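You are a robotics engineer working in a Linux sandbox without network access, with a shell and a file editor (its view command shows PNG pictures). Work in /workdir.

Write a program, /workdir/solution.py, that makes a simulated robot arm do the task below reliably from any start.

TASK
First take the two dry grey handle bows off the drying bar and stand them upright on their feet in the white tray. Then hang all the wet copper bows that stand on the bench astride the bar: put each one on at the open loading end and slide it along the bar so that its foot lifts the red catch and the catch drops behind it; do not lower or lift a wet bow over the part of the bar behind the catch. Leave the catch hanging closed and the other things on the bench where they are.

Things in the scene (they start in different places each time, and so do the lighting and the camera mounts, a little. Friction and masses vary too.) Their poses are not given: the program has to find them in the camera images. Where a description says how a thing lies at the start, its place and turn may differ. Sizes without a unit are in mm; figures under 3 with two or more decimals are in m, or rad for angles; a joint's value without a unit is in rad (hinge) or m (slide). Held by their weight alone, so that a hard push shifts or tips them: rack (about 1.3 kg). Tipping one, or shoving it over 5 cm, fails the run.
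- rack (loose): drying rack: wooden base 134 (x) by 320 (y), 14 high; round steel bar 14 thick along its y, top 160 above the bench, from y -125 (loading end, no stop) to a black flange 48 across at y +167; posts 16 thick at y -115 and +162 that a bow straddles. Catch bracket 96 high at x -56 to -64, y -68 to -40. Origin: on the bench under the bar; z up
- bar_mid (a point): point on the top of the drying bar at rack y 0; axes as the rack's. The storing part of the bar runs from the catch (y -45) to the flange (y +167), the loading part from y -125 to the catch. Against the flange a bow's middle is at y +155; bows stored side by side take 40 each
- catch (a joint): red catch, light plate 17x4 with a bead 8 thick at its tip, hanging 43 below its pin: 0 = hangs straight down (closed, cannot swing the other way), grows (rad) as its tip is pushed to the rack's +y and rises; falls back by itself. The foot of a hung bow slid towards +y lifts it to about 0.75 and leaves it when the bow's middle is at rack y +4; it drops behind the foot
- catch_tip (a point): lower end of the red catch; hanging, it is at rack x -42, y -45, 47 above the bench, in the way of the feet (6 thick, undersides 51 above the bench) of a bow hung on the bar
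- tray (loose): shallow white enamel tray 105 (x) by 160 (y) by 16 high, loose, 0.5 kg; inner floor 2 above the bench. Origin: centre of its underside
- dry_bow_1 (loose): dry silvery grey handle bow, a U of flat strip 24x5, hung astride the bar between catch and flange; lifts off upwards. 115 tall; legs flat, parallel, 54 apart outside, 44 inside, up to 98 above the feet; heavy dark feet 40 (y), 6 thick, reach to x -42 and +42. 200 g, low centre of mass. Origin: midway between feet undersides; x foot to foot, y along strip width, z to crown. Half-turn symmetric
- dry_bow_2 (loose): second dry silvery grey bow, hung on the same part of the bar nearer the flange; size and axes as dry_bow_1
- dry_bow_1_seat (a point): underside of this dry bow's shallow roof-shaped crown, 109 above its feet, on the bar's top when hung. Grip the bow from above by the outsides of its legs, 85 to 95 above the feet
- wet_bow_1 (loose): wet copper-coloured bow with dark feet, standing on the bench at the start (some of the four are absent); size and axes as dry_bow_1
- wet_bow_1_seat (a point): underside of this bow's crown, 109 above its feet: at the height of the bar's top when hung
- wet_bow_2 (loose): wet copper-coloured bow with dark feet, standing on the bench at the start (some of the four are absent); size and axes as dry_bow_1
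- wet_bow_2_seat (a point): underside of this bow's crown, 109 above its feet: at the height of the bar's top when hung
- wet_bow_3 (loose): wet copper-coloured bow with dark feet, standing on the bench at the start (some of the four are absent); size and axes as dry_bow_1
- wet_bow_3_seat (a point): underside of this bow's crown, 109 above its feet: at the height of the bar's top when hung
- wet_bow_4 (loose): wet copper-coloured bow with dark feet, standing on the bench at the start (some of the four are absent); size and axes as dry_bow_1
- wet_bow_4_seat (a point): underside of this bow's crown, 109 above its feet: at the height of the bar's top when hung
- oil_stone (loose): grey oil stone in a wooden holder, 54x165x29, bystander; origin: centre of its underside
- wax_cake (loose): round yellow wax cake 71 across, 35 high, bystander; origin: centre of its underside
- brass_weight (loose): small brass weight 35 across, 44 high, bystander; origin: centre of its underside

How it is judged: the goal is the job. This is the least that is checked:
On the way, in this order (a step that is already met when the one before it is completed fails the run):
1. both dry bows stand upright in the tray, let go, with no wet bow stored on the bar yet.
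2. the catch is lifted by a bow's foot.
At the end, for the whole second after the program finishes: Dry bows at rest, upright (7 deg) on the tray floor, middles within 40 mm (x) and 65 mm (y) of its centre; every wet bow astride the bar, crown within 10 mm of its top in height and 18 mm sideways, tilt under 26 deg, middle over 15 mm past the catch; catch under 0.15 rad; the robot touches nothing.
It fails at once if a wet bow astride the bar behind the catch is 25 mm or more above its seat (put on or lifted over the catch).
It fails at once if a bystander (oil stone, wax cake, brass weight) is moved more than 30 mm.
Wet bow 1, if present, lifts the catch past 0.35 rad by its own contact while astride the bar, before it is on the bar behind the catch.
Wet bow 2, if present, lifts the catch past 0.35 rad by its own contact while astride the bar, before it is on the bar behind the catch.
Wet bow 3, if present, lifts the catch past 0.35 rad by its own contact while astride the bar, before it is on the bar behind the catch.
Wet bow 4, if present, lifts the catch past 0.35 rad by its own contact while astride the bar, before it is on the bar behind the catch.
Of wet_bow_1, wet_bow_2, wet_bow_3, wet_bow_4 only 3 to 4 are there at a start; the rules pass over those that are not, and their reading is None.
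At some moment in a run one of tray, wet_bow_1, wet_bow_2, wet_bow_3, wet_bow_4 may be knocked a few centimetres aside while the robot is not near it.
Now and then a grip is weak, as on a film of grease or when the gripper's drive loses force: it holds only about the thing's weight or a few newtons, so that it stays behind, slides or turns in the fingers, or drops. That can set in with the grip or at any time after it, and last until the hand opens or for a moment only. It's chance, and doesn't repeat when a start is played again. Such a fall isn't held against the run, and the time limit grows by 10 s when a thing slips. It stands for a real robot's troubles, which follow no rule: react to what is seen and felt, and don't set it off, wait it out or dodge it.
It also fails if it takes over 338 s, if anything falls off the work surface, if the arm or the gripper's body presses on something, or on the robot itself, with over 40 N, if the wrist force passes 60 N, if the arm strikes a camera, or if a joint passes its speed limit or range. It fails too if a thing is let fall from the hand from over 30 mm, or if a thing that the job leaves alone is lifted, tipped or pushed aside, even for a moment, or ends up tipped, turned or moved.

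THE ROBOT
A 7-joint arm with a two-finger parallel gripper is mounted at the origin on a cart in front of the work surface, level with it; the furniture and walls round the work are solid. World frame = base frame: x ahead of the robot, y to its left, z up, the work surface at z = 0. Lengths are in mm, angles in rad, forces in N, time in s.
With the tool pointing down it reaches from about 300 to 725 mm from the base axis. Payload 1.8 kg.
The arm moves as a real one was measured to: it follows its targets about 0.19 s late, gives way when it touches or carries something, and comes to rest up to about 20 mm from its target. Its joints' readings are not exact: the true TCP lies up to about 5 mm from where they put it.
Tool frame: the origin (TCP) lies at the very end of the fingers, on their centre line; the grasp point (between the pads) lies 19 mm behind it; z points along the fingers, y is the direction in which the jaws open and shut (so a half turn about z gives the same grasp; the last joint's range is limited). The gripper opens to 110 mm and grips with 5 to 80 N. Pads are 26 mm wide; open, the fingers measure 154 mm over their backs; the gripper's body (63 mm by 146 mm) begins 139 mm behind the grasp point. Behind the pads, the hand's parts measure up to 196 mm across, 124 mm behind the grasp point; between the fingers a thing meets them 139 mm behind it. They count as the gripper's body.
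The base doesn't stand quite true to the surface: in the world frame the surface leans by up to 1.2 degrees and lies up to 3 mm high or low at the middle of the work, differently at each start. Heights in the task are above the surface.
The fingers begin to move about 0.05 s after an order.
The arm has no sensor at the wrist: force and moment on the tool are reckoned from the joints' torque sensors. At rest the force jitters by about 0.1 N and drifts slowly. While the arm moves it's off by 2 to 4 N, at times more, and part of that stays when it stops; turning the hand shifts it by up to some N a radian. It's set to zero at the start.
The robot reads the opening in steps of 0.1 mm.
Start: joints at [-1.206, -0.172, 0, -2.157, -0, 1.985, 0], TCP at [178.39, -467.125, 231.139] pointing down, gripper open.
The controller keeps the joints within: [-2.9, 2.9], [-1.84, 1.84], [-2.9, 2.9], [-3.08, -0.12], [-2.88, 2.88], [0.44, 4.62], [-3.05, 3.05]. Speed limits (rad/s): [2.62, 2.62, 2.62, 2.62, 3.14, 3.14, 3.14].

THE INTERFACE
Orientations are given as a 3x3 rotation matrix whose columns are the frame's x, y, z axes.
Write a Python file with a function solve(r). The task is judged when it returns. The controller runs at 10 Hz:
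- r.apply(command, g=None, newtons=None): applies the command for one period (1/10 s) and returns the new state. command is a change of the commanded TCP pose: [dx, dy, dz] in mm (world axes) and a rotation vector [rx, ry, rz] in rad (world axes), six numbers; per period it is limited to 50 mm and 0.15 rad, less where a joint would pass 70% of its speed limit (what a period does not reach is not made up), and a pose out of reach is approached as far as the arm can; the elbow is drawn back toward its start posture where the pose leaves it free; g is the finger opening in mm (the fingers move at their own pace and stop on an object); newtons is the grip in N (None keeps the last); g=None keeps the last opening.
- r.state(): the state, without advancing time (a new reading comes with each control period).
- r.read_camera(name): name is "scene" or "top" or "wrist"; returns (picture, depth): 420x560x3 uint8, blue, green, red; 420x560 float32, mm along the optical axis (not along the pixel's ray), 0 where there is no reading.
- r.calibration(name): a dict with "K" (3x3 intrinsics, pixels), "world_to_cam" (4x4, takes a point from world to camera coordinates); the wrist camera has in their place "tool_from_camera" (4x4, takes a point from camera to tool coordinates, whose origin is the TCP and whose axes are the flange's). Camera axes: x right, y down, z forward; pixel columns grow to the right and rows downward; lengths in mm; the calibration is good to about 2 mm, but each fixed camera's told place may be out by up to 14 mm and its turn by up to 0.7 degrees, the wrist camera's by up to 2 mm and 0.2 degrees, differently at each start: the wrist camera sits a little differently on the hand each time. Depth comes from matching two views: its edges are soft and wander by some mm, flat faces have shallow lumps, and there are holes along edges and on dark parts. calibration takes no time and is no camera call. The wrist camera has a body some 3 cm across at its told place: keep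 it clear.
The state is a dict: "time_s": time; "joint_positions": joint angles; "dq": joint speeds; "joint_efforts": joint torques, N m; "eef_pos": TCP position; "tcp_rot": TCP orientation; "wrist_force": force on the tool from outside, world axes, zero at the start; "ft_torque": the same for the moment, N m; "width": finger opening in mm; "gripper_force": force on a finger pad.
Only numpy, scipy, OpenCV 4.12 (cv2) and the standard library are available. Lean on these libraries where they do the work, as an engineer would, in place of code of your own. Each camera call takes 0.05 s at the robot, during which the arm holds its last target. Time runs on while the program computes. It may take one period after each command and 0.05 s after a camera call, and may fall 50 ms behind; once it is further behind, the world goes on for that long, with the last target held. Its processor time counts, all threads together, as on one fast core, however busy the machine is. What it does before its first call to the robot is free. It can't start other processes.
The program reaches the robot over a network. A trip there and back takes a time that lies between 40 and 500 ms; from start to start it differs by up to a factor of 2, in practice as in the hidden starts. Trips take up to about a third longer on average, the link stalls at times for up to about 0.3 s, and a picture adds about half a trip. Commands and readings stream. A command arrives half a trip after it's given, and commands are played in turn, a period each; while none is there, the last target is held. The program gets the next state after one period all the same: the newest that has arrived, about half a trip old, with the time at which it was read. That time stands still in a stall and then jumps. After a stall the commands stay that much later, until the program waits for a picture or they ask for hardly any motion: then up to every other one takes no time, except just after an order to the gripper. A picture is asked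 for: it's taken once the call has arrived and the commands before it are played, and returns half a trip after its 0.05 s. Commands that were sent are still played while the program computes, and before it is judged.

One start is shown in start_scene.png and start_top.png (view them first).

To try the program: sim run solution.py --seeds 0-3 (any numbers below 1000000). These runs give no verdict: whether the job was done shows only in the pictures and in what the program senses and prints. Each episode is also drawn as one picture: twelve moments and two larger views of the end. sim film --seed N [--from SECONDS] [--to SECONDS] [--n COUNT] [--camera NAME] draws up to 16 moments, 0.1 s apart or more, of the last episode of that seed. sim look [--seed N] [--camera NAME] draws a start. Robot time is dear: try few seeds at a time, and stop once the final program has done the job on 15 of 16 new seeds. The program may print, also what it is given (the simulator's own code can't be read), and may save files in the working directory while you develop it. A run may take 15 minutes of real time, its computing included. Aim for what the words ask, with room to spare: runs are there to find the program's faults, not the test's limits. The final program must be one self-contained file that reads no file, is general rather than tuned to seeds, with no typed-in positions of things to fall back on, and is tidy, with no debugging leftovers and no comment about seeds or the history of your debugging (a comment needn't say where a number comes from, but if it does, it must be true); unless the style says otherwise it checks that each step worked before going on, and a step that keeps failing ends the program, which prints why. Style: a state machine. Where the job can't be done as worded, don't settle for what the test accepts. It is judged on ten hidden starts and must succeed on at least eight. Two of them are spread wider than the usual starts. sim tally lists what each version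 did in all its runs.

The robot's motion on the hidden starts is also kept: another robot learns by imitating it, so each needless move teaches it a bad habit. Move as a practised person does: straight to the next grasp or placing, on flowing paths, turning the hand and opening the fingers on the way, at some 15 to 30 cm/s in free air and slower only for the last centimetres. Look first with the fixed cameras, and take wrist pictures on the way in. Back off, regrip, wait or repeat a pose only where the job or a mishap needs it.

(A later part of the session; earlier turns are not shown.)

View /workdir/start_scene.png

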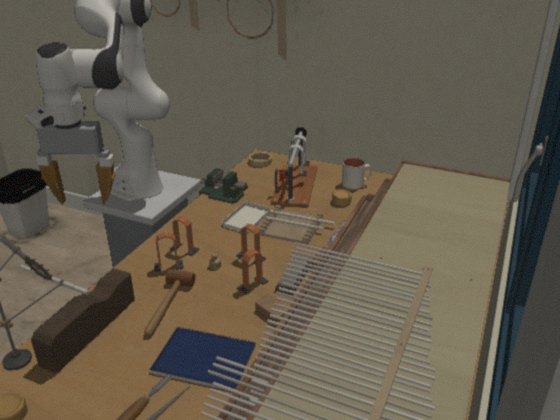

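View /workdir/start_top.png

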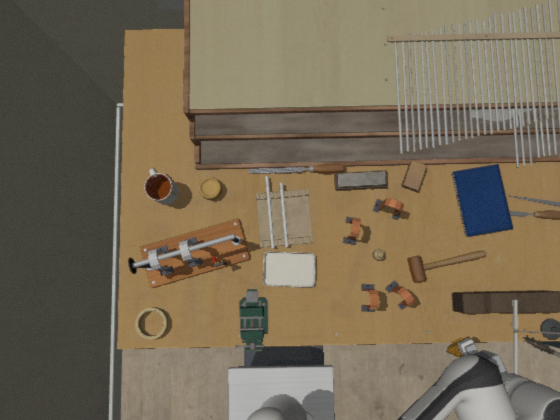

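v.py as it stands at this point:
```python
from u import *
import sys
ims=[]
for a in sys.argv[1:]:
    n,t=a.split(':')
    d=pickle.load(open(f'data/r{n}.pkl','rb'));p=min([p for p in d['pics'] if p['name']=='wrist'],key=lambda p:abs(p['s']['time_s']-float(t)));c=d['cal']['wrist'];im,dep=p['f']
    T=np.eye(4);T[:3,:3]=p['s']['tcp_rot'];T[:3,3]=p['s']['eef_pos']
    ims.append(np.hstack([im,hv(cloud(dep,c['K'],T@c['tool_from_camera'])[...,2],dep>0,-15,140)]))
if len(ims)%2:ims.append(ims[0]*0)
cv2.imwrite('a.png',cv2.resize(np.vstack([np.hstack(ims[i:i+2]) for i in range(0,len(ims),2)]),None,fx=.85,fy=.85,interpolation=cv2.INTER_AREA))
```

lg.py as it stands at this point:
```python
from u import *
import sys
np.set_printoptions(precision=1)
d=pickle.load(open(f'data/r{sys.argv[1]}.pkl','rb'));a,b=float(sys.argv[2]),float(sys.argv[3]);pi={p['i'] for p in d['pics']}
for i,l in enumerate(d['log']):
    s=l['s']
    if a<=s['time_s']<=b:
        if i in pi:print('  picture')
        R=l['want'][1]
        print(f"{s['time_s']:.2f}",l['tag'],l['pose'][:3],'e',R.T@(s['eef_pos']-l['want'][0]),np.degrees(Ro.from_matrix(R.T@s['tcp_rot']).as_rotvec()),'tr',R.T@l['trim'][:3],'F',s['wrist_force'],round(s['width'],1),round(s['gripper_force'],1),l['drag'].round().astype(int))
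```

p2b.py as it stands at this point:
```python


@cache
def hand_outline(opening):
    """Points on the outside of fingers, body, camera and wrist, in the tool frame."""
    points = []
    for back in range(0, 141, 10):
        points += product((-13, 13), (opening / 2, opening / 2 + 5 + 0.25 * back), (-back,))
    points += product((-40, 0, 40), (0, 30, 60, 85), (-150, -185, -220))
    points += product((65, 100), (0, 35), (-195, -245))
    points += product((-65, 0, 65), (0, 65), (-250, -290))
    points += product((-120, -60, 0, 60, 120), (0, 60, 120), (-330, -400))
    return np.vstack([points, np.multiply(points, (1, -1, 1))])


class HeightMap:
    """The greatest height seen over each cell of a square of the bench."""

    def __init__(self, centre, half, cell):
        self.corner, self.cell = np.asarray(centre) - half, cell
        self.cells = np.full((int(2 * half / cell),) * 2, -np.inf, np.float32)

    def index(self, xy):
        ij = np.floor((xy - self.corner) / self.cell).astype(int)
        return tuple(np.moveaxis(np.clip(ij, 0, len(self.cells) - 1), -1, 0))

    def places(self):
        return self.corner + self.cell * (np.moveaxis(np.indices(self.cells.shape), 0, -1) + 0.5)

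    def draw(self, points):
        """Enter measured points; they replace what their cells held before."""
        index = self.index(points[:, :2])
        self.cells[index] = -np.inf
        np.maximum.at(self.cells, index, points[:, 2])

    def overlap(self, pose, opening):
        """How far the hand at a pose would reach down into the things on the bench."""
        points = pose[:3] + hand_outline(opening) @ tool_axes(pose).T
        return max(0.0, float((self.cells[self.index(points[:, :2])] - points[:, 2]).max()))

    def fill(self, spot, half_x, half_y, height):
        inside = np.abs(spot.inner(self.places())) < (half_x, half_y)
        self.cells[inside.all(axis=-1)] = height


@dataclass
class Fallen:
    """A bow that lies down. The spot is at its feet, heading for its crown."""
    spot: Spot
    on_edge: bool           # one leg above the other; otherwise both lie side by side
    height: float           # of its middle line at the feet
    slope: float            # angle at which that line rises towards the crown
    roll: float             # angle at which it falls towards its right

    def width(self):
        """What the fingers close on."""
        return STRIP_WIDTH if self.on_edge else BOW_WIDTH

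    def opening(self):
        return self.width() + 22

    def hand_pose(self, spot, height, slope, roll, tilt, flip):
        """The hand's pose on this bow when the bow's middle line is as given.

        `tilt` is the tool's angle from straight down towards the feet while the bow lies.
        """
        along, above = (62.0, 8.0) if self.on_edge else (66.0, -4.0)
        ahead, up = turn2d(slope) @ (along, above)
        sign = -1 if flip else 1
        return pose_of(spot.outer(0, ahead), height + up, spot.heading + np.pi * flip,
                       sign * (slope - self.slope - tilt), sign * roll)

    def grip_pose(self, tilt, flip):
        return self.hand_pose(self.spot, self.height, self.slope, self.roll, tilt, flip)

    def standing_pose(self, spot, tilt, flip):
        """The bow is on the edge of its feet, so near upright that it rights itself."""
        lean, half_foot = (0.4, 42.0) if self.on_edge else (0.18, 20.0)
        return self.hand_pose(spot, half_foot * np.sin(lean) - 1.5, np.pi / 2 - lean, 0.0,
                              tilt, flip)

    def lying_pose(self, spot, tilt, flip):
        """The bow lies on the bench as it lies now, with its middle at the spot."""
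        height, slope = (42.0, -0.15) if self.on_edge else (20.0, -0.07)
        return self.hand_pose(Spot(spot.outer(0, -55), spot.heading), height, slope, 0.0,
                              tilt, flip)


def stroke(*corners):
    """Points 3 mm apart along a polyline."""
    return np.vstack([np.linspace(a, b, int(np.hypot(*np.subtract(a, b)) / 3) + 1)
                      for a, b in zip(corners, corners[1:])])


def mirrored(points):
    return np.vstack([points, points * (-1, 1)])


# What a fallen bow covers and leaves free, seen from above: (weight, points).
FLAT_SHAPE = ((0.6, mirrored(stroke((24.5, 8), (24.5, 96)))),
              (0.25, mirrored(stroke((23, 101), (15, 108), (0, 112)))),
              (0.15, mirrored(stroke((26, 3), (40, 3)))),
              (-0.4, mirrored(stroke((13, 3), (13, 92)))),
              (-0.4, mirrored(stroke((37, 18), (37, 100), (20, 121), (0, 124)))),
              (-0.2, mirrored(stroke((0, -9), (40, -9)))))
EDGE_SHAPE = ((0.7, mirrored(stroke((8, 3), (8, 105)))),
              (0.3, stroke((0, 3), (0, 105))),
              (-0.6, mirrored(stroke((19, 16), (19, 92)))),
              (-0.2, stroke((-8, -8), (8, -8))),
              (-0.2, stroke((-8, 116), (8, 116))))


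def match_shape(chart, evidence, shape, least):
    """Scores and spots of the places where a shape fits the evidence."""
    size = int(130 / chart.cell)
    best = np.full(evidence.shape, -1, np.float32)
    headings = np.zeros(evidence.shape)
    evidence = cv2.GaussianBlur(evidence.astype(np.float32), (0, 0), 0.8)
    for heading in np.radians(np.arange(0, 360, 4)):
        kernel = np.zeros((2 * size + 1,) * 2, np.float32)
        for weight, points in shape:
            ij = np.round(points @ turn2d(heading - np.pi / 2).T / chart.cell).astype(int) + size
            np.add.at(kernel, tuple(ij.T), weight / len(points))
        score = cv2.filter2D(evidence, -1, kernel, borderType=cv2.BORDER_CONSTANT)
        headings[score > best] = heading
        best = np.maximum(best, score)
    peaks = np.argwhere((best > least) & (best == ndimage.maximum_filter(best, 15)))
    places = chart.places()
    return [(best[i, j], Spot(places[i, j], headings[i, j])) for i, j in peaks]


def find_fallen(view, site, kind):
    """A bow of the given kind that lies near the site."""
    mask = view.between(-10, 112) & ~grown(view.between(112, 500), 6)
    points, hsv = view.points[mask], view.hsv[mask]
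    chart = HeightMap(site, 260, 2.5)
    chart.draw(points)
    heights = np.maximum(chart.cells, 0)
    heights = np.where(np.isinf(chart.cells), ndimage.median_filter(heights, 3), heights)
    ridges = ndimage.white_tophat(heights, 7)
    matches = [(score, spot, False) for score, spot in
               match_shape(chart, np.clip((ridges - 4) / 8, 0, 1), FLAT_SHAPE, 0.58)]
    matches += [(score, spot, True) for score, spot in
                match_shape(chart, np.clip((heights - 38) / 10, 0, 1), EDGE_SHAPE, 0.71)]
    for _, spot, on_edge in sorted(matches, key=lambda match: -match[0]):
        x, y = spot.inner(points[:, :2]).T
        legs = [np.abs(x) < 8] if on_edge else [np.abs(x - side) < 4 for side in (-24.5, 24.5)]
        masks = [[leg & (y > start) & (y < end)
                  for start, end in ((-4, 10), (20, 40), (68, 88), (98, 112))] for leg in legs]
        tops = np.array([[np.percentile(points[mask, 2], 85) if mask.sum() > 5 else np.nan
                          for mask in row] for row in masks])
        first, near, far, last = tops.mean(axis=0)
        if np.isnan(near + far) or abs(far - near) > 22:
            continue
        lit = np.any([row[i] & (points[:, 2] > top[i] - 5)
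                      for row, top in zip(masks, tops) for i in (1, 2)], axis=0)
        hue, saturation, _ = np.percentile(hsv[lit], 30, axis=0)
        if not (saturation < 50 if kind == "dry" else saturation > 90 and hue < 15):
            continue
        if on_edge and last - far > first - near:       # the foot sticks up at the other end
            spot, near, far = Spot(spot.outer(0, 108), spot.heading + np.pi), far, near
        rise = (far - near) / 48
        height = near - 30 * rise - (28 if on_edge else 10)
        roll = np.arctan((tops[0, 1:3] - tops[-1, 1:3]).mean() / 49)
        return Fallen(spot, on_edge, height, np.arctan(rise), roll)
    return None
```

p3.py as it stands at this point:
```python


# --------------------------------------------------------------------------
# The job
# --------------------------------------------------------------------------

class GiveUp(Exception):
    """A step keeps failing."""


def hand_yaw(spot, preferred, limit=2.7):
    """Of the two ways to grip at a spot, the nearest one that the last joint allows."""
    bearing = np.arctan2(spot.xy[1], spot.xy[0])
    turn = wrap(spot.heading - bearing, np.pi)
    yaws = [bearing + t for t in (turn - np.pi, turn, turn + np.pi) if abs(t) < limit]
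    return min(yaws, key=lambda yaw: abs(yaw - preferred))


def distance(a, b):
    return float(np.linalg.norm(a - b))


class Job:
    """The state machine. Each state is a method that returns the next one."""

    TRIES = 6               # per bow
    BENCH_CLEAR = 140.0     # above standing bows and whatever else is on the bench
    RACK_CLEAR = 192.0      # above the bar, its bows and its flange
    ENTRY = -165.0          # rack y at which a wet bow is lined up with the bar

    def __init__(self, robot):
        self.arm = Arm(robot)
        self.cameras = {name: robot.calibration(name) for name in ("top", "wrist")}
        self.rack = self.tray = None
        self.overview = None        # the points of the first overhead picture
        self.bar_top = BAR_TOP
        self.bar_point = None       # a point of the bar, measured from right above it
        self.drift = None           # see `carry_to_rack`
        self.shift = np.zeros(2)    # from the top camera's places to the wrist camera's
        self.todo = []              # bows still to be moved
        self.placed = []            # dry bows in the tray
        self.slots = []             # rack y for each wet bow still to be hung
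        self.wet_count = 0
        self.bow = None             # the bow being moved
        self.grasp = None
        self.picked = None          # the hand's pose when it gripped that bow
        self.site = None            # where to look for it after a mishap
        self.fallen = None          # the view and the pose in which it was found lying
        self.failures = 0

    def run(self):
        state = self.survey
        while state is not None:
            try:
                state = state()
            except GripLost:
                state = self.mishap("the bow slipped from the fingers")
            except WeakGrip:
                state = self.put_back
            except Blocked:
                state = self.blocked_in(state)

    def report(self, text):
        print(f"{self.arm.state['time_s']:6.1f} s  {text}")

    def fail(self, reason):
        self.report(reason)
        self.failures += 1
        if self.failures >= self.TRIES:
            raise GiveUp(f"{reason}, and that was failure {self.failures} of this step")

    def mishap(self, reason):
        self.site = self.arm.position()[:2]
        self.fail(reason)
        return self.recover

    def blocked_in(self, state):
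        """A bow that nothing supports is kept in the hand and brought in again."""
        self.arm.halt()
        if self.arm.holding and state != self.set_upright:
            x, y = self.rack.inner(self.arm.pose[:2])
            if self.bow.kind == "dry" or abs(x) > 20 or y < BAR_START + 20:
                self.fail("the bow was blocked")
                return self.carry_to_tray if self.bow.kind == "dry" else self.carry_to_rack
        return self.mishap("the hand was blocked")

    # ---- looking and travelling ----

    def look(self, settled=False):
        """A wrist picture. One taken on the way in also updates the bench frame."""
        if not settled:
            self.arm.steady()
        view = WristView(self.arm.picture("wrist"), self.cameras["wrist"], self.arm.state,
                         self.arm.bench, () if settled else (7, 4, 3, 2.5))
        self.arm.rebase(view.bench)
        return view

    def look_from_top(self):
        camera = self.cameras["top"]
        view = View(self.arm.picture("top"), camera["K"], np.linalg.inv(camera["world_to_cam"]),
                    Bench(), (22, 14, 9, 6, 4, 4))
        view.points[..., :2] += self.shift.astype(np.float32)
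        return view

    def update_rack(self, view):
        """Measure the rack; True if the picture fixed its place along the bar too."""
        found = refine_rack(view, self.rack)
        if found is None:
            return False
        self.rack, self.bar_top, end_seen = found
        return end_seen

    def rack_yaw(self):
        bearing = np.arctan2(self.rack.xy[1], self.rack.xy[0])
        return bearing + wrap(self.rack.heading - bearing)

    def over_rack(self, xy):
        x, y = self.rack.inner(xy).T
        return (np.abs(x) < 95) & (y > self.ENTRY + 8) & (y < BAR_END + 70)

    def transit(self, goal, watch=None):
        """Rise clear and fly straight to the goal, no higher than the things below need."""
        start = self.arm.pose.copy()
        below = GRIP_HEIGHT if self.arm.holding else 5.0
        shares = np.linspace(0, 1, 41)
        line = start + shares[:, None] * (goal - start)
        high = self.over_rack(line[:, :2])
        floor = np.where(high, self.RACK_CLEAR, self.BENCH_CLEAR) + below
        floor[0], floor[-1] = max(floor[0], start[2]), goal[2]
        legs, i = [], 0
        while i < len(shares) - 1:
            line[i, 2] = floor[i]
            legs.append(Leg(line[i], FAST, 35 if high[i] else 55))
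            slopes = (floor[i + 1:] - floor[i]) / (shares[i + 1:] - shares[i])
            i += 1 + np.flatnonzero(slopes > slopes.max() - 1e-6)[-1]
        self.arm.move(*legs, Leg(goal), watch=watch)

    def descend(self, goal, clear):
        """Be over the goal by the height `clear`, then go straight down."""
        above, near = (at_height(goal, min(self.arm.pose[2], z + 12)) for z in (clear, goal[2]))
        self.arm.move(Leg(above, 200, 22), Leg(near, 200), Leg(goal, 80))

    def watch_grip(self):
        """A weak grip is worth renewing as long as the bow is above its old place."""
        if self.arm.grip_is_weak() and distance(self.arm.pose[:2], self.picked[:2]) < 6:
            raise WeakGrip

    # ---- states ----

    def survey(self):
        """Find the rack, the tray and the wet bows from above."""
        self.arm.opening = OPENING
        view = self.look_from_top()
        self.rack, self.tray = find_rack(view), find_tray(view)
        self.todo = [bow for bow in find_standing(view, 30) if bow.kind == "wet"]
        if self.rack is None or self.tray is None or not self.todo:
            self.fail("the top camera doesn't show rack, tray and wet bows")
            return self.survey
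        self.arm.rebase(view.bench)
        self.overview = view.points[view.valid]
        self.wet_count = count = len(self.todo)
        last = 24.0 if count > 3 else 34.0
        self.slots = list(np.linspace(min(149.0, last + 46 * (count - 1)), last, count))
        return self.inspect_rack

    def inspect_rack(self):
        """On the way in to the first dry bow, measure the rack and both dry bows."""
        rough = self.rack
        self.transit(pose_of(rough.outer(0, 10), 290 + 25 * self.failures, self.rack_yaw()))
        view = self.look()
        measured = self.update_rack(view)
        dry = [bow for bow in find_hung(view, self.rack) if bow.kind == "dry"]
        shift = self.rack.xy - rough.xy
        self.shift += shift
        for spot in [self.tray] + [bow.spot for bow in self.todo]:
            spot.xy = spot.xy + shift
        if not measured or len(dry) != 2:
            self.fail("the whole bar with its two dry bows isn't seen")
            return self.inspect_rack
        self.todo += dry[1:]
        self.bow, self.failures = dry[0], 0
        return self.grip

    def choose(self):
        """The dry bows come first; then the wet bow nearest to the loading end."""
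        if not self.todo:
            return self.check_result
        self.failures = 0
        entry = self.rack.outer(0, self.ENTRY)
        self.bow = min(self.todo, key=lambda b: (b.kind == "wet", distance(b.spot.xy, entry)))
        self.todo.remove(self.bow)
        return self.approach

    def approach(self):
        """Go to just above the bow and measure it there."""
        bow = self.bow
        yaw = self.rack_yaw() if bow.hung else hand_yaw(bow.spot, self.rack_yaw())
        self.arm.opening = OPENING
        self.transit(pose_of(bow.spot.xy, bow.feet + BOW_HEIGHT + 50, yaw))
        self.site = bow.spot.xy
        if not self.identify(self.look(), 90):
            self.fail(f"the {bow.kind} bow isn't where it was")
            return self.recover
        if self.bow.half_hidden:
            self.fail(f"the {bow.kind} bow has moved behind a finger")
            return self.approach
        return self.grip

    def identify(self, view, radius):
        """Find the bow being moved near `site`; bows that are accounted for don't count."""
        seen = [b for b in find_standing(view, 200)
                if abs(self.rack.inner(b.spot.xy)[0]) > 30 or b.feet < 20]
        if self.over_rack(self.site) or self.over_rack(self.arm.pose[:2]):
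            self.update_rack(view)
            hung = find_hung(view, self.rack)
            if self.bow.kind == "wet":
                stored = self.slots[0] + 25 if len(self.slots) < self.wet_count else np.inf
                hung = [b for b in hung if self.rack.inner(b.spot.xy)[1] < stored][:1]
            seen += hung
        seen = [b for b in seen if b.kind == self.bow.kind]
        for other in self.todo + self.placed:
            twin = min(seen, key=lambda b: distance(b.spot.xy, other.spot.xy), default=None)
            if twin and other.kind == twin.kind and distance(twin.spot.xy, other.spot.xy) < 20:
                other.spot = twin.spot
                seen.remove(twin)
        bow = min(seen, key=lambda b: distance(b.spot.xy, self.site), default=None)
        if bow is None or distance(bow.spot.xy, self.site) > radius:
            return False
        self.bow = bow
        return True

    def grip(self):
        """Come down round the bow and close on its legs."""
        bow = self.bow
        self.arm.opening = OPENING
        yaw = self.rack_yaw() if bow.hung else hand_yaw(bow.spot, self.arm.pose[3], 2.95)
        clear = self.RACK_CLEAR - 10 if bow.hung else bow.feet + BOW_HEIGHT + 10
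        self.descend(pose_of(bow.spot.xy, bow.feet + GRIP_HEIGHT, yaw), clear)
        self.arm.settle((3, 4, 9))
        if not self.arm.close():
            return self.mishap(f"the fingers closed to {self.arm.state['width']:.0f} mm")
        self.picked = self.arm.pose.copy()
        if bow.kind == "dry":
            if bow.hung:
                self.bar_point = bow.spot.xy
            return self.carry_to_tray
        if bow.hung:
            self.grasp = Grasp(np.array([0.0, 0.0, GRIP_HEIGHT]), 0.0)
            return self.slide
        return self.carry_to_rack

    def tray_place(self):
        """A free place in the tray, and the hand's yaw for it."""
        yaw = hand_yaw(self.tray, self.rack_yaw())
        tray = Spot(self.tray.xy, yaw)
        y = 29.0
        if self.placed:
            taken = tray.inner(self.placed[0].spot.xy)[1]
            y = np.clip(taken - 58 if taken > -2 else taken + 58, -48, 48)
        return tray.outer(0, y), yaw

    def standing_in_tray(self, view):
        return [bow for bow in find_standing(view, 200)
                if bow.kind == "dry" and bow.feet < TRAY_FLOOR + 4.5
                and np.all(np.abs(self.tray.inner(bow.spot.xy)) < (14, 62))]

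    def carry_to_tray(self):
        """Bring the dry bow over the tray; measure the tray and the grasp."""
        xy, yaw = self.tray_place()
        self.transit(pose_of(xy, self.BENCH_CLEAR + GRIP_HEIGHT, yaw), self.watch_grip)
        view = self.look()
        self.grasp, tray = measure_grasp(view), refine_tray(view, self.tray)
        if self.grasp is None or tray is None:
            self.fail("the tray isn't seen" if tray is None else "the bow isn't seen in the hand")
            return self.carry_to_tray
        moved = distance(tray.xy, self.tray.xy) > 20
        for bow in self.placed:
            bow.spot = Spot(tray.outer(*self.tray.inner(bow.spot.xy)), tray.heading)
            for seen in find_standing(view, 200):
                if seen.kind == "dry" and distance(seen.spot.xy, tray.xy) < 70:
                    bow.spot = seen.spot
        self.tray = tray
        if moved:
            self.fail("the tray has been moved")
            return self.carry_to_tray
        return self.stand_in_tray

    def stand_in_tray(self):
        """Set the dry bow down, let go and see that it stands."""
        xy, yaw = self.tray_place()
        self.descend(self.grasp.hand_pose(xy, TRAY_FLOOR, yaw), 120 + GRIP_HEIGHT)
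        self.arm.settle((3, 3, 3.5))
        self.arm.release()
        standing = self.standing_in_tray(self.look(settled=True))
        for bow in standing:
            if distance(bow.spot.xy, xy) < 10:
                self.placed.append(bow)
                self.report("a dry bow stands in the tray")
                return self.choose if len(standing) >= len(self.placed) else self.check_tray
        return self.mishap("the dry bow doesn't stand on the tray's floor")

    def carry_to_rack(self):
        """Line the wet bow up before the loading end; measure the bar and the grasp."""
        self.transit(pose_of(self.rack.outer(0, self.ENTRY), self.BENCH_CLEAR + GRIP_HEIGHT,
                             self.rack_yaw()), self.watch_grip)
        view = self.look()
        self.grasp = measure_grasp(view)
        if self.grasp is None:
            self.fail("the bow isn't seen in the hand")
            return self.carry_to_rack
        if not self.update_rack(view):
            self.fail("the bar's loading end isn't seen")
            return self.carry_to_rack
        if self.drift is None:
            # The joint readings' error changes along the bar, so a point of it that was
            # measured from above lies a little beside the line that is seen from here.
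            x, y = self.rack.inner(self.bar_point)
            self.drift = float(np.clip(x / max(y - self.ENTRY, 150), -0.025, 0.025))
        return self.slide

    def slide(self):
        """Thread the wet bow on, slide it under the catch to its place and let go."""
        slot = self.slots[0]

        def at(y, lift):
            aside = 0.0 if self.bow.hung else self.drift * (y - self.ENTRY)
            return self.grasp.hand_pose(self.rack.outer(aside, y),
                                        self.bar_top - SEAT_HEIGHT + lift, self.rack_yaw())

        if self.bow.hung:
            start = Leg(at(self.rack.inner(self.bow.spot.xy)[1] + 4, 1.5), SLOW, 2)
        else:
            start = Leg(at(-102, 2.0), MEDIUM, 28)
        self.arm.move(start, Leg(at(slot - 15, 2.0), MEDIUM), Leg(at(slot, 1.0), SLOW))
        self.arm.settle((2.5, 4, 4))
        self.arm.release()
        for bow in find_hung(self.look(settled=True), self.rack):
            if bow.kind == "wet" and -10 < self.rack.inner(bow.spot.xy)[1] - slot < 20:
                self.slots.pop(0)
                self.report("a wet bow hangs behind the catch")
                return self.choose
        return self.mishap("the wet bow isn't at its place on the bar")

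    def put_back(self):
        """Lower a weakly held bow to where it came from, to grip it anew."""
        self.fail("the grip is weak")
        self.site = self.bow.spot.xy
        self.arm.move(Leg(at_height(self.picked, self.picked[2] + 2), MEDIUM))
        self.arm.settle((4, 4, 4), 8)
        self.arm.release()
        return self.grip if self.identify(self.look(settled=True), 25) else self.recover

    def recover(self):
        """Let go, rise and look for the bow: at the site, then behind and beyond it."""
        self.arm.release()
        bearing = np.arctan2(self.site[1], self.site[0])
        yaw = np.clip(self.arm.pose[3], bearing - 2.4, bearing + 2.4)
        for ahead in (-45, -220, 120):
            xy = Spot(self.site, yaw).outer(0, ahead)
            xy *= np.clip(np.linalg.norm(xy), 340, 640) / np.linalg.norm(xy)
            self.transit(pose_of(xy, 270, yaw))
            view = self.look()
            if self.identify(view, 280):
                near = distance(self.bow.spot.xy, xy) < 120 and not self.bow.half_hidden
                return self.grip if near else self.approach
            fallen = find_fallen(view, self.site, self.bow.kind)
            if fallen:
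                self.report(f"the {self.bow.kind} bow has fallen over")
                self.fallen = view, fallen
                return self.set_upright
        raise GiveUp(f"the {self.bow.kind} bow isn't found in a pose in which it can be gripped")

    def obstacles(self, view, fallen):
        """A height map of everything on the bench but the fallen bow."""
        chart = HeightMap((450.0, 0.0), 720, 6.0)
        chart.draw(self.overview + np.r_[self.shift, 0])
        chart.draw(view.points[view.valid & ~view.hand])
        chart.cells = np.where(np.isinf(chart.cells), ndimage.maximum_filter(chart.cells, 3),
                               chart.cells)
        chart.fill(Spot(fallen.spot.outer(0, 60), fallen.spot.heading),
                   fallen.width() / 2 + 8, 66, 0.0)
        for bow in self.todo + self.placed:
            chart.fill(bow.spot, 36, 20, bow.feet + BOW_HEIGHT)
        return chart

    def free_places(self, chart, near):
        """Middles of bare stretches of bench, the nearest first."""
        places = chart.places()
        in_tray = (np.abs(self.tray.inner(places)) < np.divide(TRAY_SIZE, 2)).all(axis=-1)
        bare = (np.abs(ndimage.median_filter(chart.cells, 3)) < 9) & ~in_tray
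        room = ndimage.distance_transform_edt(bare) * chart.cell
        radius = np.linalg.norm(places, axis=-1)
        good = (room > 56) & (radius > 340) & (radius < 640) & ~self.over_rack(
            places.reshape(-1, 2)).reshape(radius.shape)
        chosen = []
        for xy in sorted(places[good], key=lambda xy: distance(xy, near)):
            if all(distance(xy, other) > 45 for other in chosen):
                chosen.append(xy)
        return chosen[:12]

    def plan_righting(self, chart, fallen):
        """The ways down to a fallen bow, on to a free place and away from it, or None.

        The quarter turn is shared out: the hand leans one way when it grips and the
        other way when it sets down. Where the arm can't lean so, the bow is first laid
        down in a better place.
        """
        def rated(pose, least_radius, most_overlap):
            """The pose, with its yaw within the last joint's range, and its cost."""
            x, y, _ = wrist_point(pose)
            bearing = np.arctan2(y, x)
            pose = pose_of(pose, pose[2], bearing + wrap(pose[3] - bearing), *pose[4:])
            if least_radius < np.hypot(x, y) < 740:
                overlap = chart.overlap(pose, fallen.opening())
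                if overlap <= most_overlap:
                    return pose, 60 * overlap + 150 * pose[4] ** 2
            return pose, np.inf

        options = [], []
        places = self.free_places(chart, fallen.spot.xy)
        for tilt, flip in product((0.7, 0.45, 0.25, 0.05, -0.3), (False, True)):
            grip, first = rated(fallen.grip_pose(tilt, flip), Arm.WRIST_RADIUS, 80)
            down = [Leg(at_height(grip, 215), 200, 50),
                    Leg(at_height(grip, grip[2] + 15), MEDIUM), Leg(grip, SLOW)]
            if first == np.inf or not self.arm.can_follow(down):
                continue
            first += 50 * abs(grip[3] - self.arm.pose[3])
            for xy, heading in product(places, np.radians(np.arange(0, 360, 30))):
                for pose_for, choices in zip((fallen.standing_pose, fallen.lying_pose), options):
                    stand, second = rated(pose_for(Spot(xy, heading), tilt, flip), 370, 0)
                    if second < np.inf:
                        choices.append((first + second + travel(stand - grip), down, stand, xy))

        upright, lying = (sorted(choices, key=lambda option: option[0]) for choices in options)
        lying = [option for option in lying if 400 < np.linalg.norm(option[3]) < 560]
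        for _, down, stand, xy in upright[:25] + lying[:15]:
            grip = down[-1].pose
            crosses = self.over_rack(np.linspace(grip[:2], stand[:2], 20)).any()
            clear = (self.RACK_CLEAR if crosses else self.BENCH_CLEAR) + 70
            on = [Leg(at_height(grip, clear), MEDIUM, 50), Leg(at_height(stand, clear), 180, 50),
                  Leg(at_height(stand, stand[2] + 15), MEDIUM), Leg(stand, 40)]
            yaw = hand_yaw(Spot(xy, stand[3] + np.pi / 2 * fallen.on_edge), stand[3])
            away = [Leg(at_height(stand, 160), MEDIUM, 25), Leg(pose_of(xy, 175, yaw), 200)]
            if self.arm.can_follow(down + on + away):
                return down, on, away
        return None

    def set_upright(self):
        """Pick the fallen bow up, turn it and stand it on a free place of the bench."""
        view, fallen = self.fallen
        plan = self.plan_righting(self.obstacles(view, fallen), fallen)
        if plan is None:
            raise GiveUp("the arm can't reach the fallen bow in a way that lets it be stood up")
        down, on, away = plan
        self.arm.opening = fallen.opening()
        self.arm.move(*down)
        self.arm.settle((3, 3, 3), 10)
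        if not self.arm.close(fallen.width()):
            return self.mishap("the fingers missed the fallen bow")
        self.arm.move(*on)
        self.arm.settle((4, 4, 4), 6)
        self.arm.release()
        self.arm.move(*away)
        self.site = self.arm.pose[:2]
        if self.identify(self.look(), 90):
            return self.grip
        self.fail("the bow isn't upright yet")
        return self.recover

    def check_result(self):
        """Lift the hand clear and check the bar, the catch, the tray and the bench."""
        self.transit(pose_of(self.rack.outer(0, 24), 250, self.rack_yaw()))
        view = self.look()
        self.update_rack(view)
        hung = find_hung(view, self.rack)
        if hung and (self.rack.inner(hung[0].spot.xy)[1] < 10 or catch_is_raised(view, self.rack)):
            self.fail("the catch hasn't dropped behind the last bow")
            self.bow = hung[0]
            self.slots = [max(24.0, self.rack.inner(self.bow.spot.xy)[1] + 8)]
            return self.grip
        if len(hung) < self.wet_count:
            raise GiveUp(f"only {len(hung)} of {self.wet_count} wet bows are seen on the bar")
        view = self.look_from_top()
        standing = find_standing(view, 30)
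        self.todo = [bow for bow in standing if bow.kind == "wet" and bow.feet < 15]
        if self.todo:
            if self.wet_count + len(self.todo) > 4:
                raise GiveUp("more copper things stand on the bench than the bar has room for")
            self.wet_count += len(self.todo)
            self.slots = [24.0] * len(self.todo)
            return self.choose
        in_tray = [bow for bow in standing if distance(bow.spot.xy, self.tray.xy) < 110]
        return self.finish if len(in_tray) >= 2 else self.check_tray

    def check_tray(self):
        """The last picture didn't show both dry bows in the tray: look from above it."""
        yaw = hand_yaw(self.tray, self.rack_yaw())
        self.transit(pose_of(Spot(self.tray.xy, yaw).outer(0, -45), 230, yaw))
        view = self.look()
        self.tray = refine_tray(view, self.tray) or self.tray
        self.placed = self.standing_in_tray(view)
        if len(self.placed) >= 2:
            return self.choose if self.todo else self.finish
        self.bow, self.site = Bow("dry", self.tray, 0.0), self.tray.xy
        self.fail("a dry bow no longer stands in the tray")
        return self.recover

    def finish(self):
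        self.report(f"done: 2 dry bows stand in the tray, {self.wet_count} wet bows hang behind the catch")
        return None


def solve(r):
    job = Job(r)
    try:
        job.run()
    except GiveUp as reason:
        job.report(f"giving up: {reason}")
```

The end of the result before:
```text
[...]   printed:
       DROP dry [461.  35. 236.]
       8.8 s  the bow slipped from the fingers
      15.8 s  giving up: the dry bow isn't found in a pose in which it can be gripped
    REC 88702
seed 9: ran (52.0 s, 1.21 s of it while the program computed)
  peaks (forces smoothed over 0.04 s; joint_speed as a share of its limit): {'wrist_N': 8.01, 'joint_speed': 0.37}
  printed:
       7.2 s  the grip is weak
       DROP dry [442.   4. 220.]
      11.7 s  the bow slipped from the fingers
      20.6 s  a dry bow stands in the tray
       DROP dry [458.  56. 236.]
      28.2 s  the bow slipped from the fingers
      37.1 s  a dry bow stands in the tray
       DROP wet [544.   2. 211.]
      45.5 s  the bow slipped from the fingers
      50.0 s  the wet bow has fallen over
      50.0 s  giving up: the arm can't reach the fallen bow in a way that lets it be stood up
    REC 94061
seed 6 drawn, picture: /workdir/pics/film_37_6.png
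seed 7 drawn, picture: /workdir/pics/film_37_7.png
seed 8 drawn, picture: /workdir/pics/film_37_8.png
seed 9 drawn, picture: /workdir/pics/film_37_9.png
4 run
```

```bash
cd /workdir; python3 v.py 12197:53.7 88702:10.5 88702:15.8 94061:47.6 94061:50 67125:65.3 67125:29.2 67125:75.7; python3 lg.py 67125 68.8 70.3|cut -c1-150
```

View /workdir/a.png

```text
68.89 set_upright [446.6 -84.8 134.5] e [  8.9  -0.8 -75. ] [ 0.3 -0.1 -5.5] tr [-0.1  0.   0.3] F [-2.3  0.5  0.9] 46.0 0.0 [ 0  1  1 -1  1  1  1]
68.98 set_upright [446.6 -84.8 119.6] e [  5.9  -0.6 -78.7] [ 0.1 -0.  -2.9] tr [-0.1  0.   0.3] F [-1.7  0.4  0.5] 46.0 0.0 [ 0  1  1 -1  1  1  1]
69.07 set_upright [446.6 -84.8 104.7] e [  4.3  -0.5 -81.2] [ 0.  -0.  -1.4] tr [-0.1  0.   0.3] F [-1.   0.1  0.1] 46.0 0.0 [ 0  1  1 -1  1  1  1]
69.15 set_upright [446.6 -84.8  89.8] e [  3.5  -0.3 -82.8] [ 0.  -0.1 -0.7] tr [-0.   0.   0.3] F [-0.8 -0.1  0.4] 46.0 0.0 [ 1  1  1 -1  1  1  0]
69.27 set_upright [446.6 -84.8  75.5] e [  3.2   0.2 -78.9] [ 0.  -0.1 -0.3] tr [0.  0.  0.3] F [-1.2 -0.2  1.1] 46.0 0.0 [ 1  1  1 -1  1  1  0]
69.37 set_upright [446.6 -84.8  65.8] e [  3.    0.6 -73.4] [ 0.  -0.2 -0.1] tr [0.1 0.  0.3] F [-1.7 -0.2  0.9] 46.0 0.0 [ 1  1  1 -1  1  1 -1]
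69.49 set_upright [446.6 -84.8  59.7] e [  2.6   1.  -61. ] [ 0.  -0.2 -0.1] tr [0.1 0.  0.3] F [-1.5  0.2  0.5] 46.0 0.0 [ 1  1  0 -1  1  1 -1]
69.59 set_upright [446.6 -84.8  53.8] e [  4.6   1.7 -56.3] [-0.1  0.1 -0. ] tr [ 0.1 -0.   0.3] F [-9.3  1.7 31.4] 46.0 17.3 [ 1  1  0 -1  1  1 -1]
69.67 set_upright [448.3 -86.5 110.3] e [ 5.5  0.8 -2. ] [-0.3  1.  -0.1] tr [0. 0. 0.] F [-5.6  0.4 19.9] 46.0 9.2 [ 0 -1 -1  1 -1 -1 -1]
69.79 set_upright [448.3 -86.5 110.3] e [13.3  0.8 -1.8] [-0.6  2.3 -0.3] tr [0. 0. 0.] F [-5.7  1.4 28.3] 46.0 13.3 [ 0 -1 -1  1 -1 -1 -1]
69.89 set_upright [448.3 -86.5 110.3] e [21.4  1.4 -1.9] [-0.9  3.6 -0.5] tr [0. 0. 0.] F [-4.3  2.  27.8] 46.0 13.7 [ 0 -1 -1  1 -1 -1 -1]
69.99 set_upright [448.3 -86.5 110.3] e [29.5  2.  -1.2] [-1.2  4.8 -0.7] tr [0. 0. 0.] F [-2.8  1.8 29.3] 46.0 14.6 [ 0 -1 -1  1 -1 -1  0]
70.09 set_upright [448.3 -86.5 110.3] e [34.3  2.1 -2.5] [-1.4  5.6 -0.8] tr [0. 0. 0.] F [-1.   1.2 14.5] 46.0 7.8 [ 0 -1 -1  1 -1 -1  0]
70.17 set_upright [448.3 -86.5 110.3] e [27.   0.6 -3.8] [-1.2  4.6 -0.8] tr [0. 0. 0.] F [-1.8  1.4 11.5] 46.0 5.5 [ 0 -1 -1  1 -1 -1  0]
70.28 recover [448.3 -86.5 110.3] e [11.3 -0.5 -4.5] [-0.5  1.9 -0.6] tr [0. 0. 0.] F [-2.1  0.5  3.7] 46.0 1.6 [ 0 -1 -1  1 -1 -1  0]
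```

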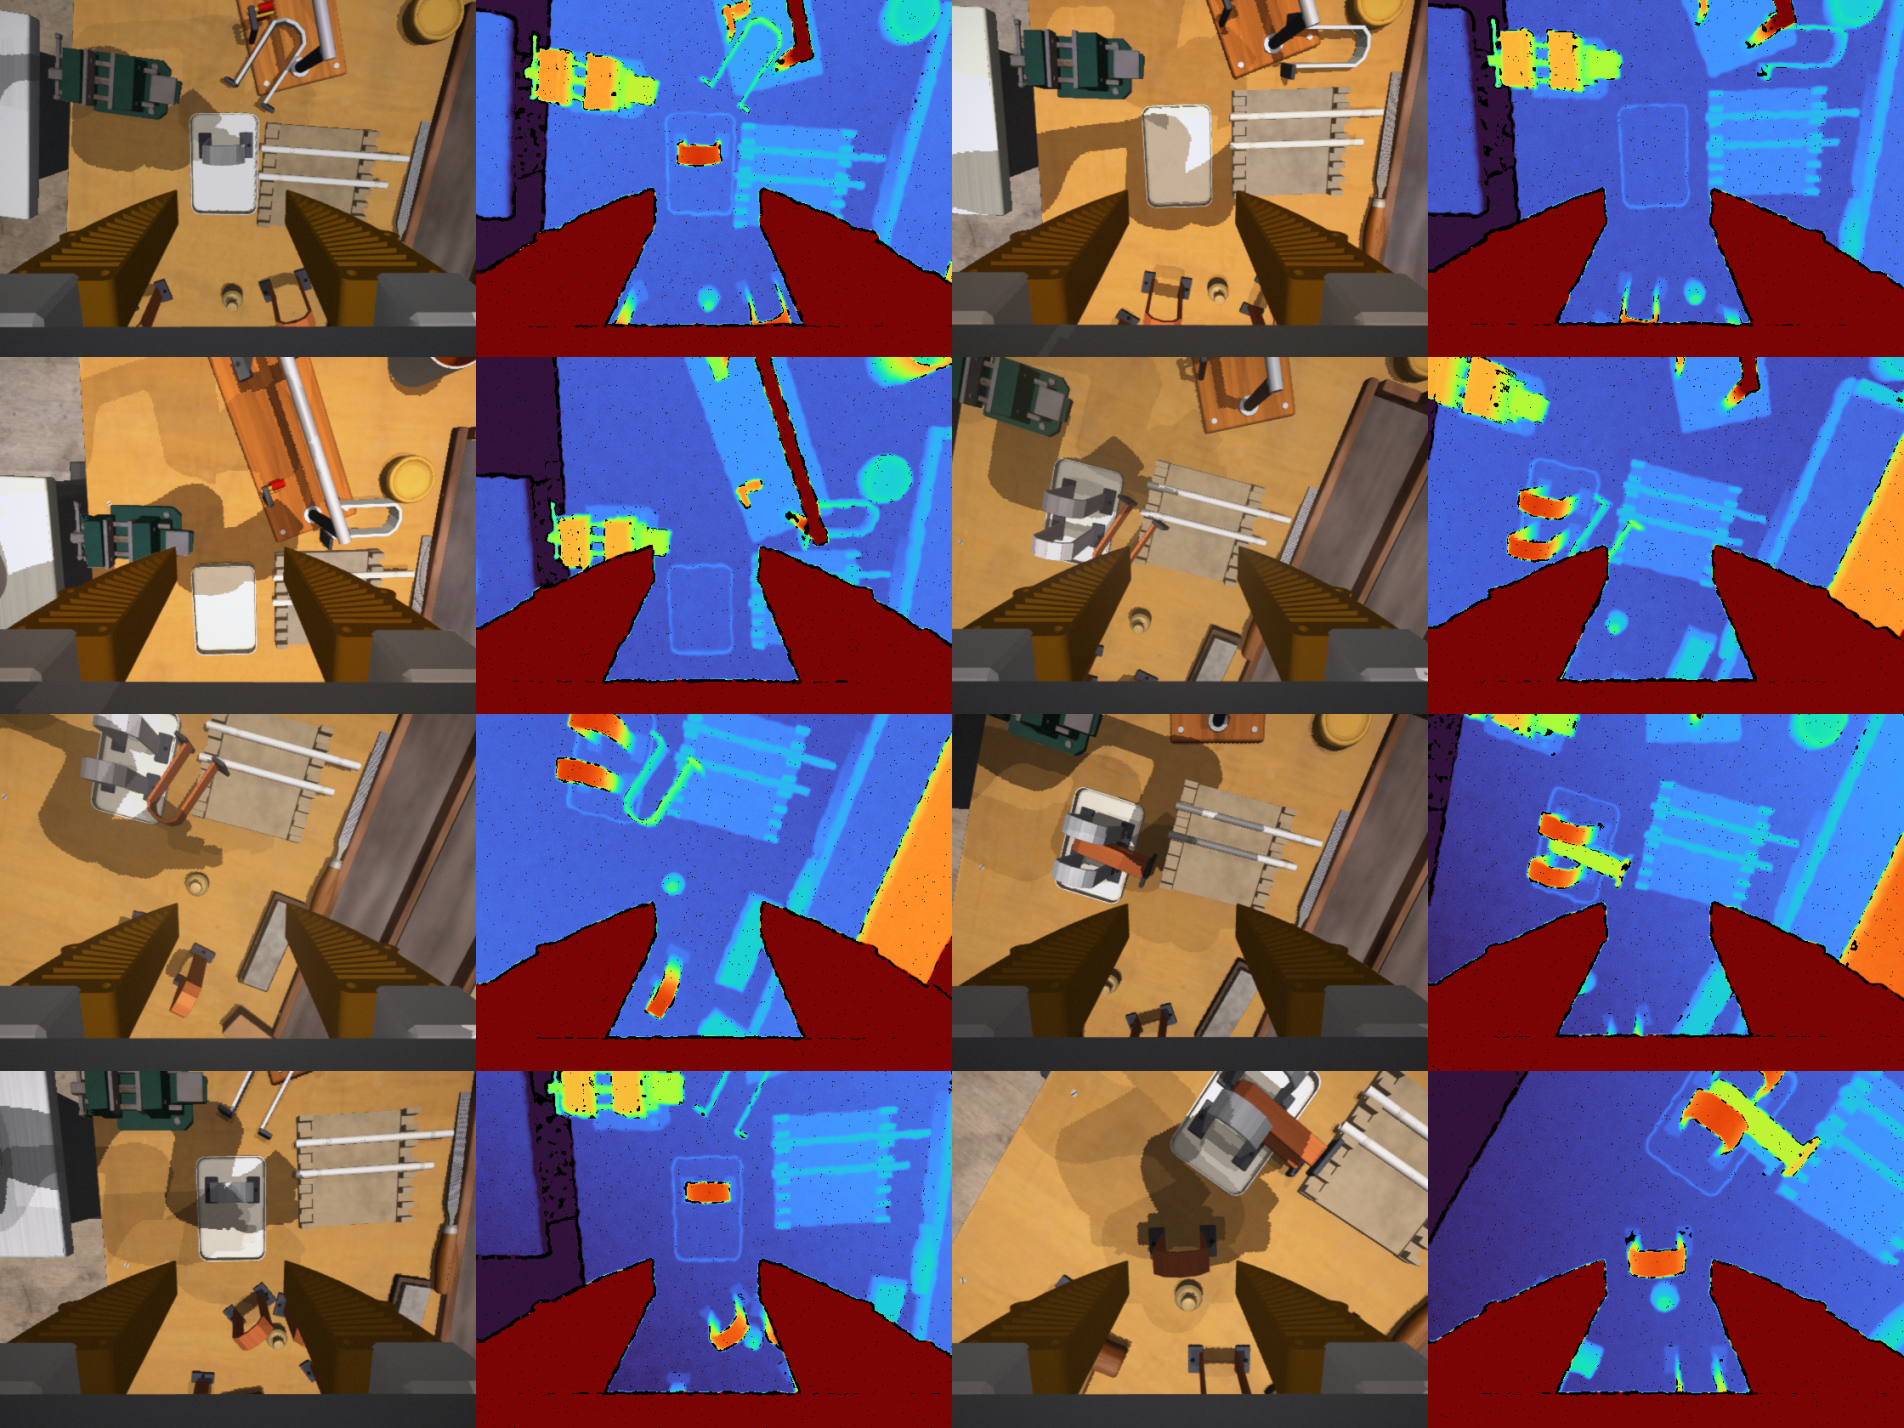

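```bash
cd /workdir; python3 - <<'E'
def rep(s,a,b):
    assert s.count(a)==1,a
    return s.replace(a,b)
s=open('p2b.py').read()
s=rep(s,'''    def hand_pose(self, spot, height, slope, roll, tilt, flip):
        """The hand's pose on this bow when the bow's middle line is as given.

        `tilt` is the tool's angle from straight down towards the feet while the bow lies.
        """
        along, above = (62.0, 8.0) if self.on_edge else (66.0, -4.0)
        ahead, up = turn2d(slope) @ (along, above)
''','''    def hand_pose(self, spot, height, slope, roll, hold):
        """The hand's pose on this bow when the bow's middle line is as given.

        `hold` is the TCP's distance from the feet, the tool's angle from straight down
        towards the feet while the bow lies, and whether the hand is turned round.
        """
        along, tilt, flip = hold
        ahead, up = turn2d(slope) @ (along, 8.0 if self.on_edge else -4.0)
''')
s=s.replace("(self, tilt, flip)","(self, hold)").replace("self.roll, tilt, flip)","self.roll, hold)").replace("(self, spot, tilt, flip)","(self, spot, hold)").replace(" 0.0,\n                              tilt, flip)"," 0.0, hold)")
s=rep(s,"between(112, 500), 6)","between(112, 500), 3)")
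s=rep(s,"((-4, 10), (20, 40), (68, 88), (98, 112))","((-4, 10), (15, 45), (63, 93), (98, 112))")
open('p2b.py','w').write(s)
s=open('p3.py').read()
a=s.index("        options = [], []\n");b=s.index("        upright, lying =")
s=s[:a]+'''        holds = []
        for hold in product((64, 32, 80), (0.7, 0.45, 0.25, 0.05, -0.3), (False, True)):
            grip, cost = rated(fallen.grip_pose(hold), Arm.WRIST_RADIUS, 80)
            cost += 50 * abs(grip[3] - self.arm.pose[3]) + 8 * abs(hold[0] - 64) - 300 * hold[1]
            if cost < np.inf:
                holds.append((cost, hold, grip))

        options = [], []
        places = self.free_places(chart, fallen.spot.xy)
        for first, hold, grip in sorted(holds, key=lambda option: option[0])[:8]:
            tight = chart.overlap(grip, fallen.opening()) > 10
            down = [Leg(at_height(grip, 215), 200, 50),
                    Leg(at_height(grip, grip[2] + (100 if tight else 15)), MEDIUM), Leg(grip, SLOW)]
            if not self.arm.can_follow(down):
                continue
            for xy, heading in product(places, np.radians(np.arange(0, 360, 30))):
                for pose_for, choices in zip((fallen.standing_pose, fallen.lying_pose), options):
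                    stand, second = rated(pose_for(Spot(xy, heading), hold), 370, 0)
                    if second < np.inf:
                        choices.append((first + second + travel(stand - grip), down, stand, xy))

'''+s[b:]
open('p3.py','w').write(s)
E
sh mk; sim run t.py --seeds 20-31 | grep -v -E "grasp|drawn|printed"
```

```text
seed 20: ran (4.01 s)
  peaks (forces smoothed over 0.04 s; joint_speed as a share of its limit): {'wrist_N': 0.06, 'joint_speed': 0.0}
       0.3 s  the top camera doesn't show rack, tray and wet bows
       0.8 s  the top camera doesn't show rack, tray and wet bows
       1.2 s  the top camera doesn't show rack, tray and wet bows
       1.7 s  the top camera doesn't show rack, tray and wet bows
       2.1 s  the top camera doesn't show rack, tray and wet bows
       2.6 s  the top camera doesn't show rack, tray and wet bows
       2.6 s  giving up: the top camera doesn't show rack, tray and wet bows, and that was failure 6 of this step
    REC 1796
seed 21: ran (63.44 s, 0.24 s of it while the program computed)
  peaks (forces smoothed over 0.04 s; joint_speed as a share of its limit): {'wrist_N': 3.95, 'joint_speed': 0.38}
      12.9 s  a dry bow stands in the tray
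      24.2 s  a dry bow stands in the tray
      34.6 s  a wet bow hangs behind the catch
      47.4 s  a wet bow hangs behind the catch
      59.9 s  a wet bow hangs behind the catch
      62.0 s  done: 2 dry bows stand in the tray, 3 wet bows hang behind the catch
    REC 13254
seed 22: ran (82.2 s, 0.27 s of it while the program computed)
  peaks (forces smoothed over 0.04 s; joint_speed as a share of its limit): {'wrist_N': 4.36, 'joint_speed': 0.35}
      13.1 s  a dry bow stands in the tray
      24.7 s  a dry bow stands in the tray
      36.3 s  a wet bow hangs behind the catch
      50.3 s  a wet bow hangs behind the catch
      64.5 s  a wet bow hangs behind the catch
      78.3 s  a wet bow hangs behind the catch
      80.6 s  done: 2 dry bows stand in the tray, 4 wet bows hang behind the catch
    REC 6639
seed 23: ran (66.89 s, 0.11 s of it while the program computed)
  peaks (forces smoothed over 0.04 s; joint_speed as a share of its limit): {'wrist_N': 3.84, 'joint_speed': 0.35}
      13.1 s  a dry bow stands in the tray
      24.5 s  a dry bow stands in the tray
      36.3 s  a wet bow hangs behind the catch
      49.5 s  a wet bow hangs behind the catch
      63.3 s  a wet bow hangs behind the catch
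      65.5 s  done: 2 dry bows stand in the tray, 3 wet bows hang behind the catch
    REC 96084
seed 24: ran (64.96 s, 0.26 s of it while the program computed)
  peaks (forces smoothed over 0.04 s; joint_speed as a share of its limit): {'wrist_N': 3.53, 'joint_speed': 0.28}
       6.7 s  the grip is weak
      14.1 s  a dry bow stands in the tray
      24.5 s  a dry bow stands in the tray
      35.7 s  a wet bow hangs behind the catch
      48.4 s  a wet bow hangs behind the catch
      61.4 s  a wet bow hangs behind the catch
      63.5 s  done: 2 dry bows stand in the tray, 3 wet bows hang behind the catch
    REC 78618
seed 25: ran (76.31 s, 0.23 s of it while the program computed)
  peaks (forces smoothed over 0.04 s; joint_speed as a share of its limit): {'wrist_N': 3.54, 'joint_speed': 0.35}
      11.4 s  a dry bow stands in the tray
      21.4 s  a dry bow stands in the tray
      33.9 s  a wet bow hangs behind the catch
      46.6 s  a wet bow hangs behind the catch
      59.0 s  a wet bow hangs behind the catch
      72.9 s  a wet bow hangs behind the catch
      74.8 s  done: 2 dry bows stand in the tray, 4 wet bows hang behind the catch
    REC 97807
seed 26: ran (64.96 s, 0.28 s of it while the program computed)
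  peaks (forces smoothed over 0.04 s; joint_speed as a share of its limit): {'wrist_N': 4.36, 'joint_speed': 0.33}
      12.4 s  a dry bow stands in the tray
      22.8 s  a dry bow stands in the tray
      34.5 s  a wet bow hangs behind the catch
      47.8 s  a wet bow hangs behind the catch
      61.0 s  a wet bow hangs behind the catch
      63.4 s  done: 2 dry bows stand in the tray, 3 wet bows hang behind the catch
    REC 84093
seed 27: ran (67.82 s, 0.29 s of it while the program computed)
  peaks (forces smoothed over 0.04 s; joint_speed as a share of its limit): {'wrist_N': 4.8, 'joint_speed': 0.35}
       6.6 s  the grip is weak
      13.8 s  a dry bow stands in the tray
      24.1 s  a dry bow stands in the tray
      37.2 s  a wet bow hangs behind the catch
      49.4 s  a wet bow hangs behind the catch
      61.8 s  a wet bow hangs behind the catch
      66.3 s  done: 2 dry bows stand in the tray, 3 wet bows hang behind the catch
    REC 4159
seed 28: ran (64.28 s, 0.23 s of it while the program computed)
  peaks (forces smoothed over 0.04 s; joint_speed as a share of its limit): {'wrist_N': 3.66, 'joint_speed': 0.3}
      12.1 s  a dry bow stands in the tray
      23.2 s  a dry bow stands in the tray
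      34.1 s  a wet bow hangs behind the catch
      47.4 s  a wet bow hangs behind the catch
      60.7 s  a wet bow hangs behind the catch
      62.8 s  done: 2 dry bows stand in the tray, 3 wet bows hang behind the catch
    REC 63598
seed 29: ran (66.2 s, 0.21 s of it while the program computed)
  peaks (forces smoothed over 0.04 s; joint_speed as a share of its limit): {'wrist_N': 3.84, 'joint_speed': 0.38}
      11.8 s  a dry bow stands in the tray
      22.0 s  a dry bow stands in the tray
      26.4 s  the grip is weak
      35.0 s  a wet bow hangs behind the catch
      47.5 s  a wet bow hangs behind the catch
      59.9 s  a wet bow hangs behind the catch
      64.7 s  done: 2 dry bows stand in the tray, 3 wet bows hang behind the catch
    REC 77909
seed 30: ran (71.92 s, 0.23 s of it while the program computed)
  peaks (forces smoothed over 0.04 s; joint_speed as a share of its limit): {'wrist_N': 4.08, 'joint_speed': 0.3}
      11.3 s  a dry bow stands in the tray
      21.2 s  a dry bow stands in the tray
      31.6 s  a wet bow hangs behind the catch
      43.7 s  a wet bow hangs behind the catch
      56.4 s  a wet bow hangs behind the catch
      68.5 s  a wet bow hangs behind the catch
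      70.4 s  done: 2 dry bows stand in the tray, 4 wet bows hang behind the catch
    REC 77186
seed 31: ran (80.78 s, 0.21 s of it while the program computed)
  peaks (forces smoothed over 0.04 s; joint_speed as a share of its limit): {'wrist_N': 4.68, 'joint_speed': 0.42}
      12.0 s  a dry bow stands in the tray
      22.5 s  a dry bow stands in the tray
      34.6 s  a wet bow hangs behind the catch
      38.6 s  the wet bow has moved behind a finger
      51.5 s  a wet bow hangs behind the catch
      64.5 s  a wet bow hangs behind the catch
      77.3 s  a wet bow hangs behind the catch
      79.3 s  done: 2 dry bows stand in the tray, 4 wet bows hang behind the catch
    REC 76245
12 run
```

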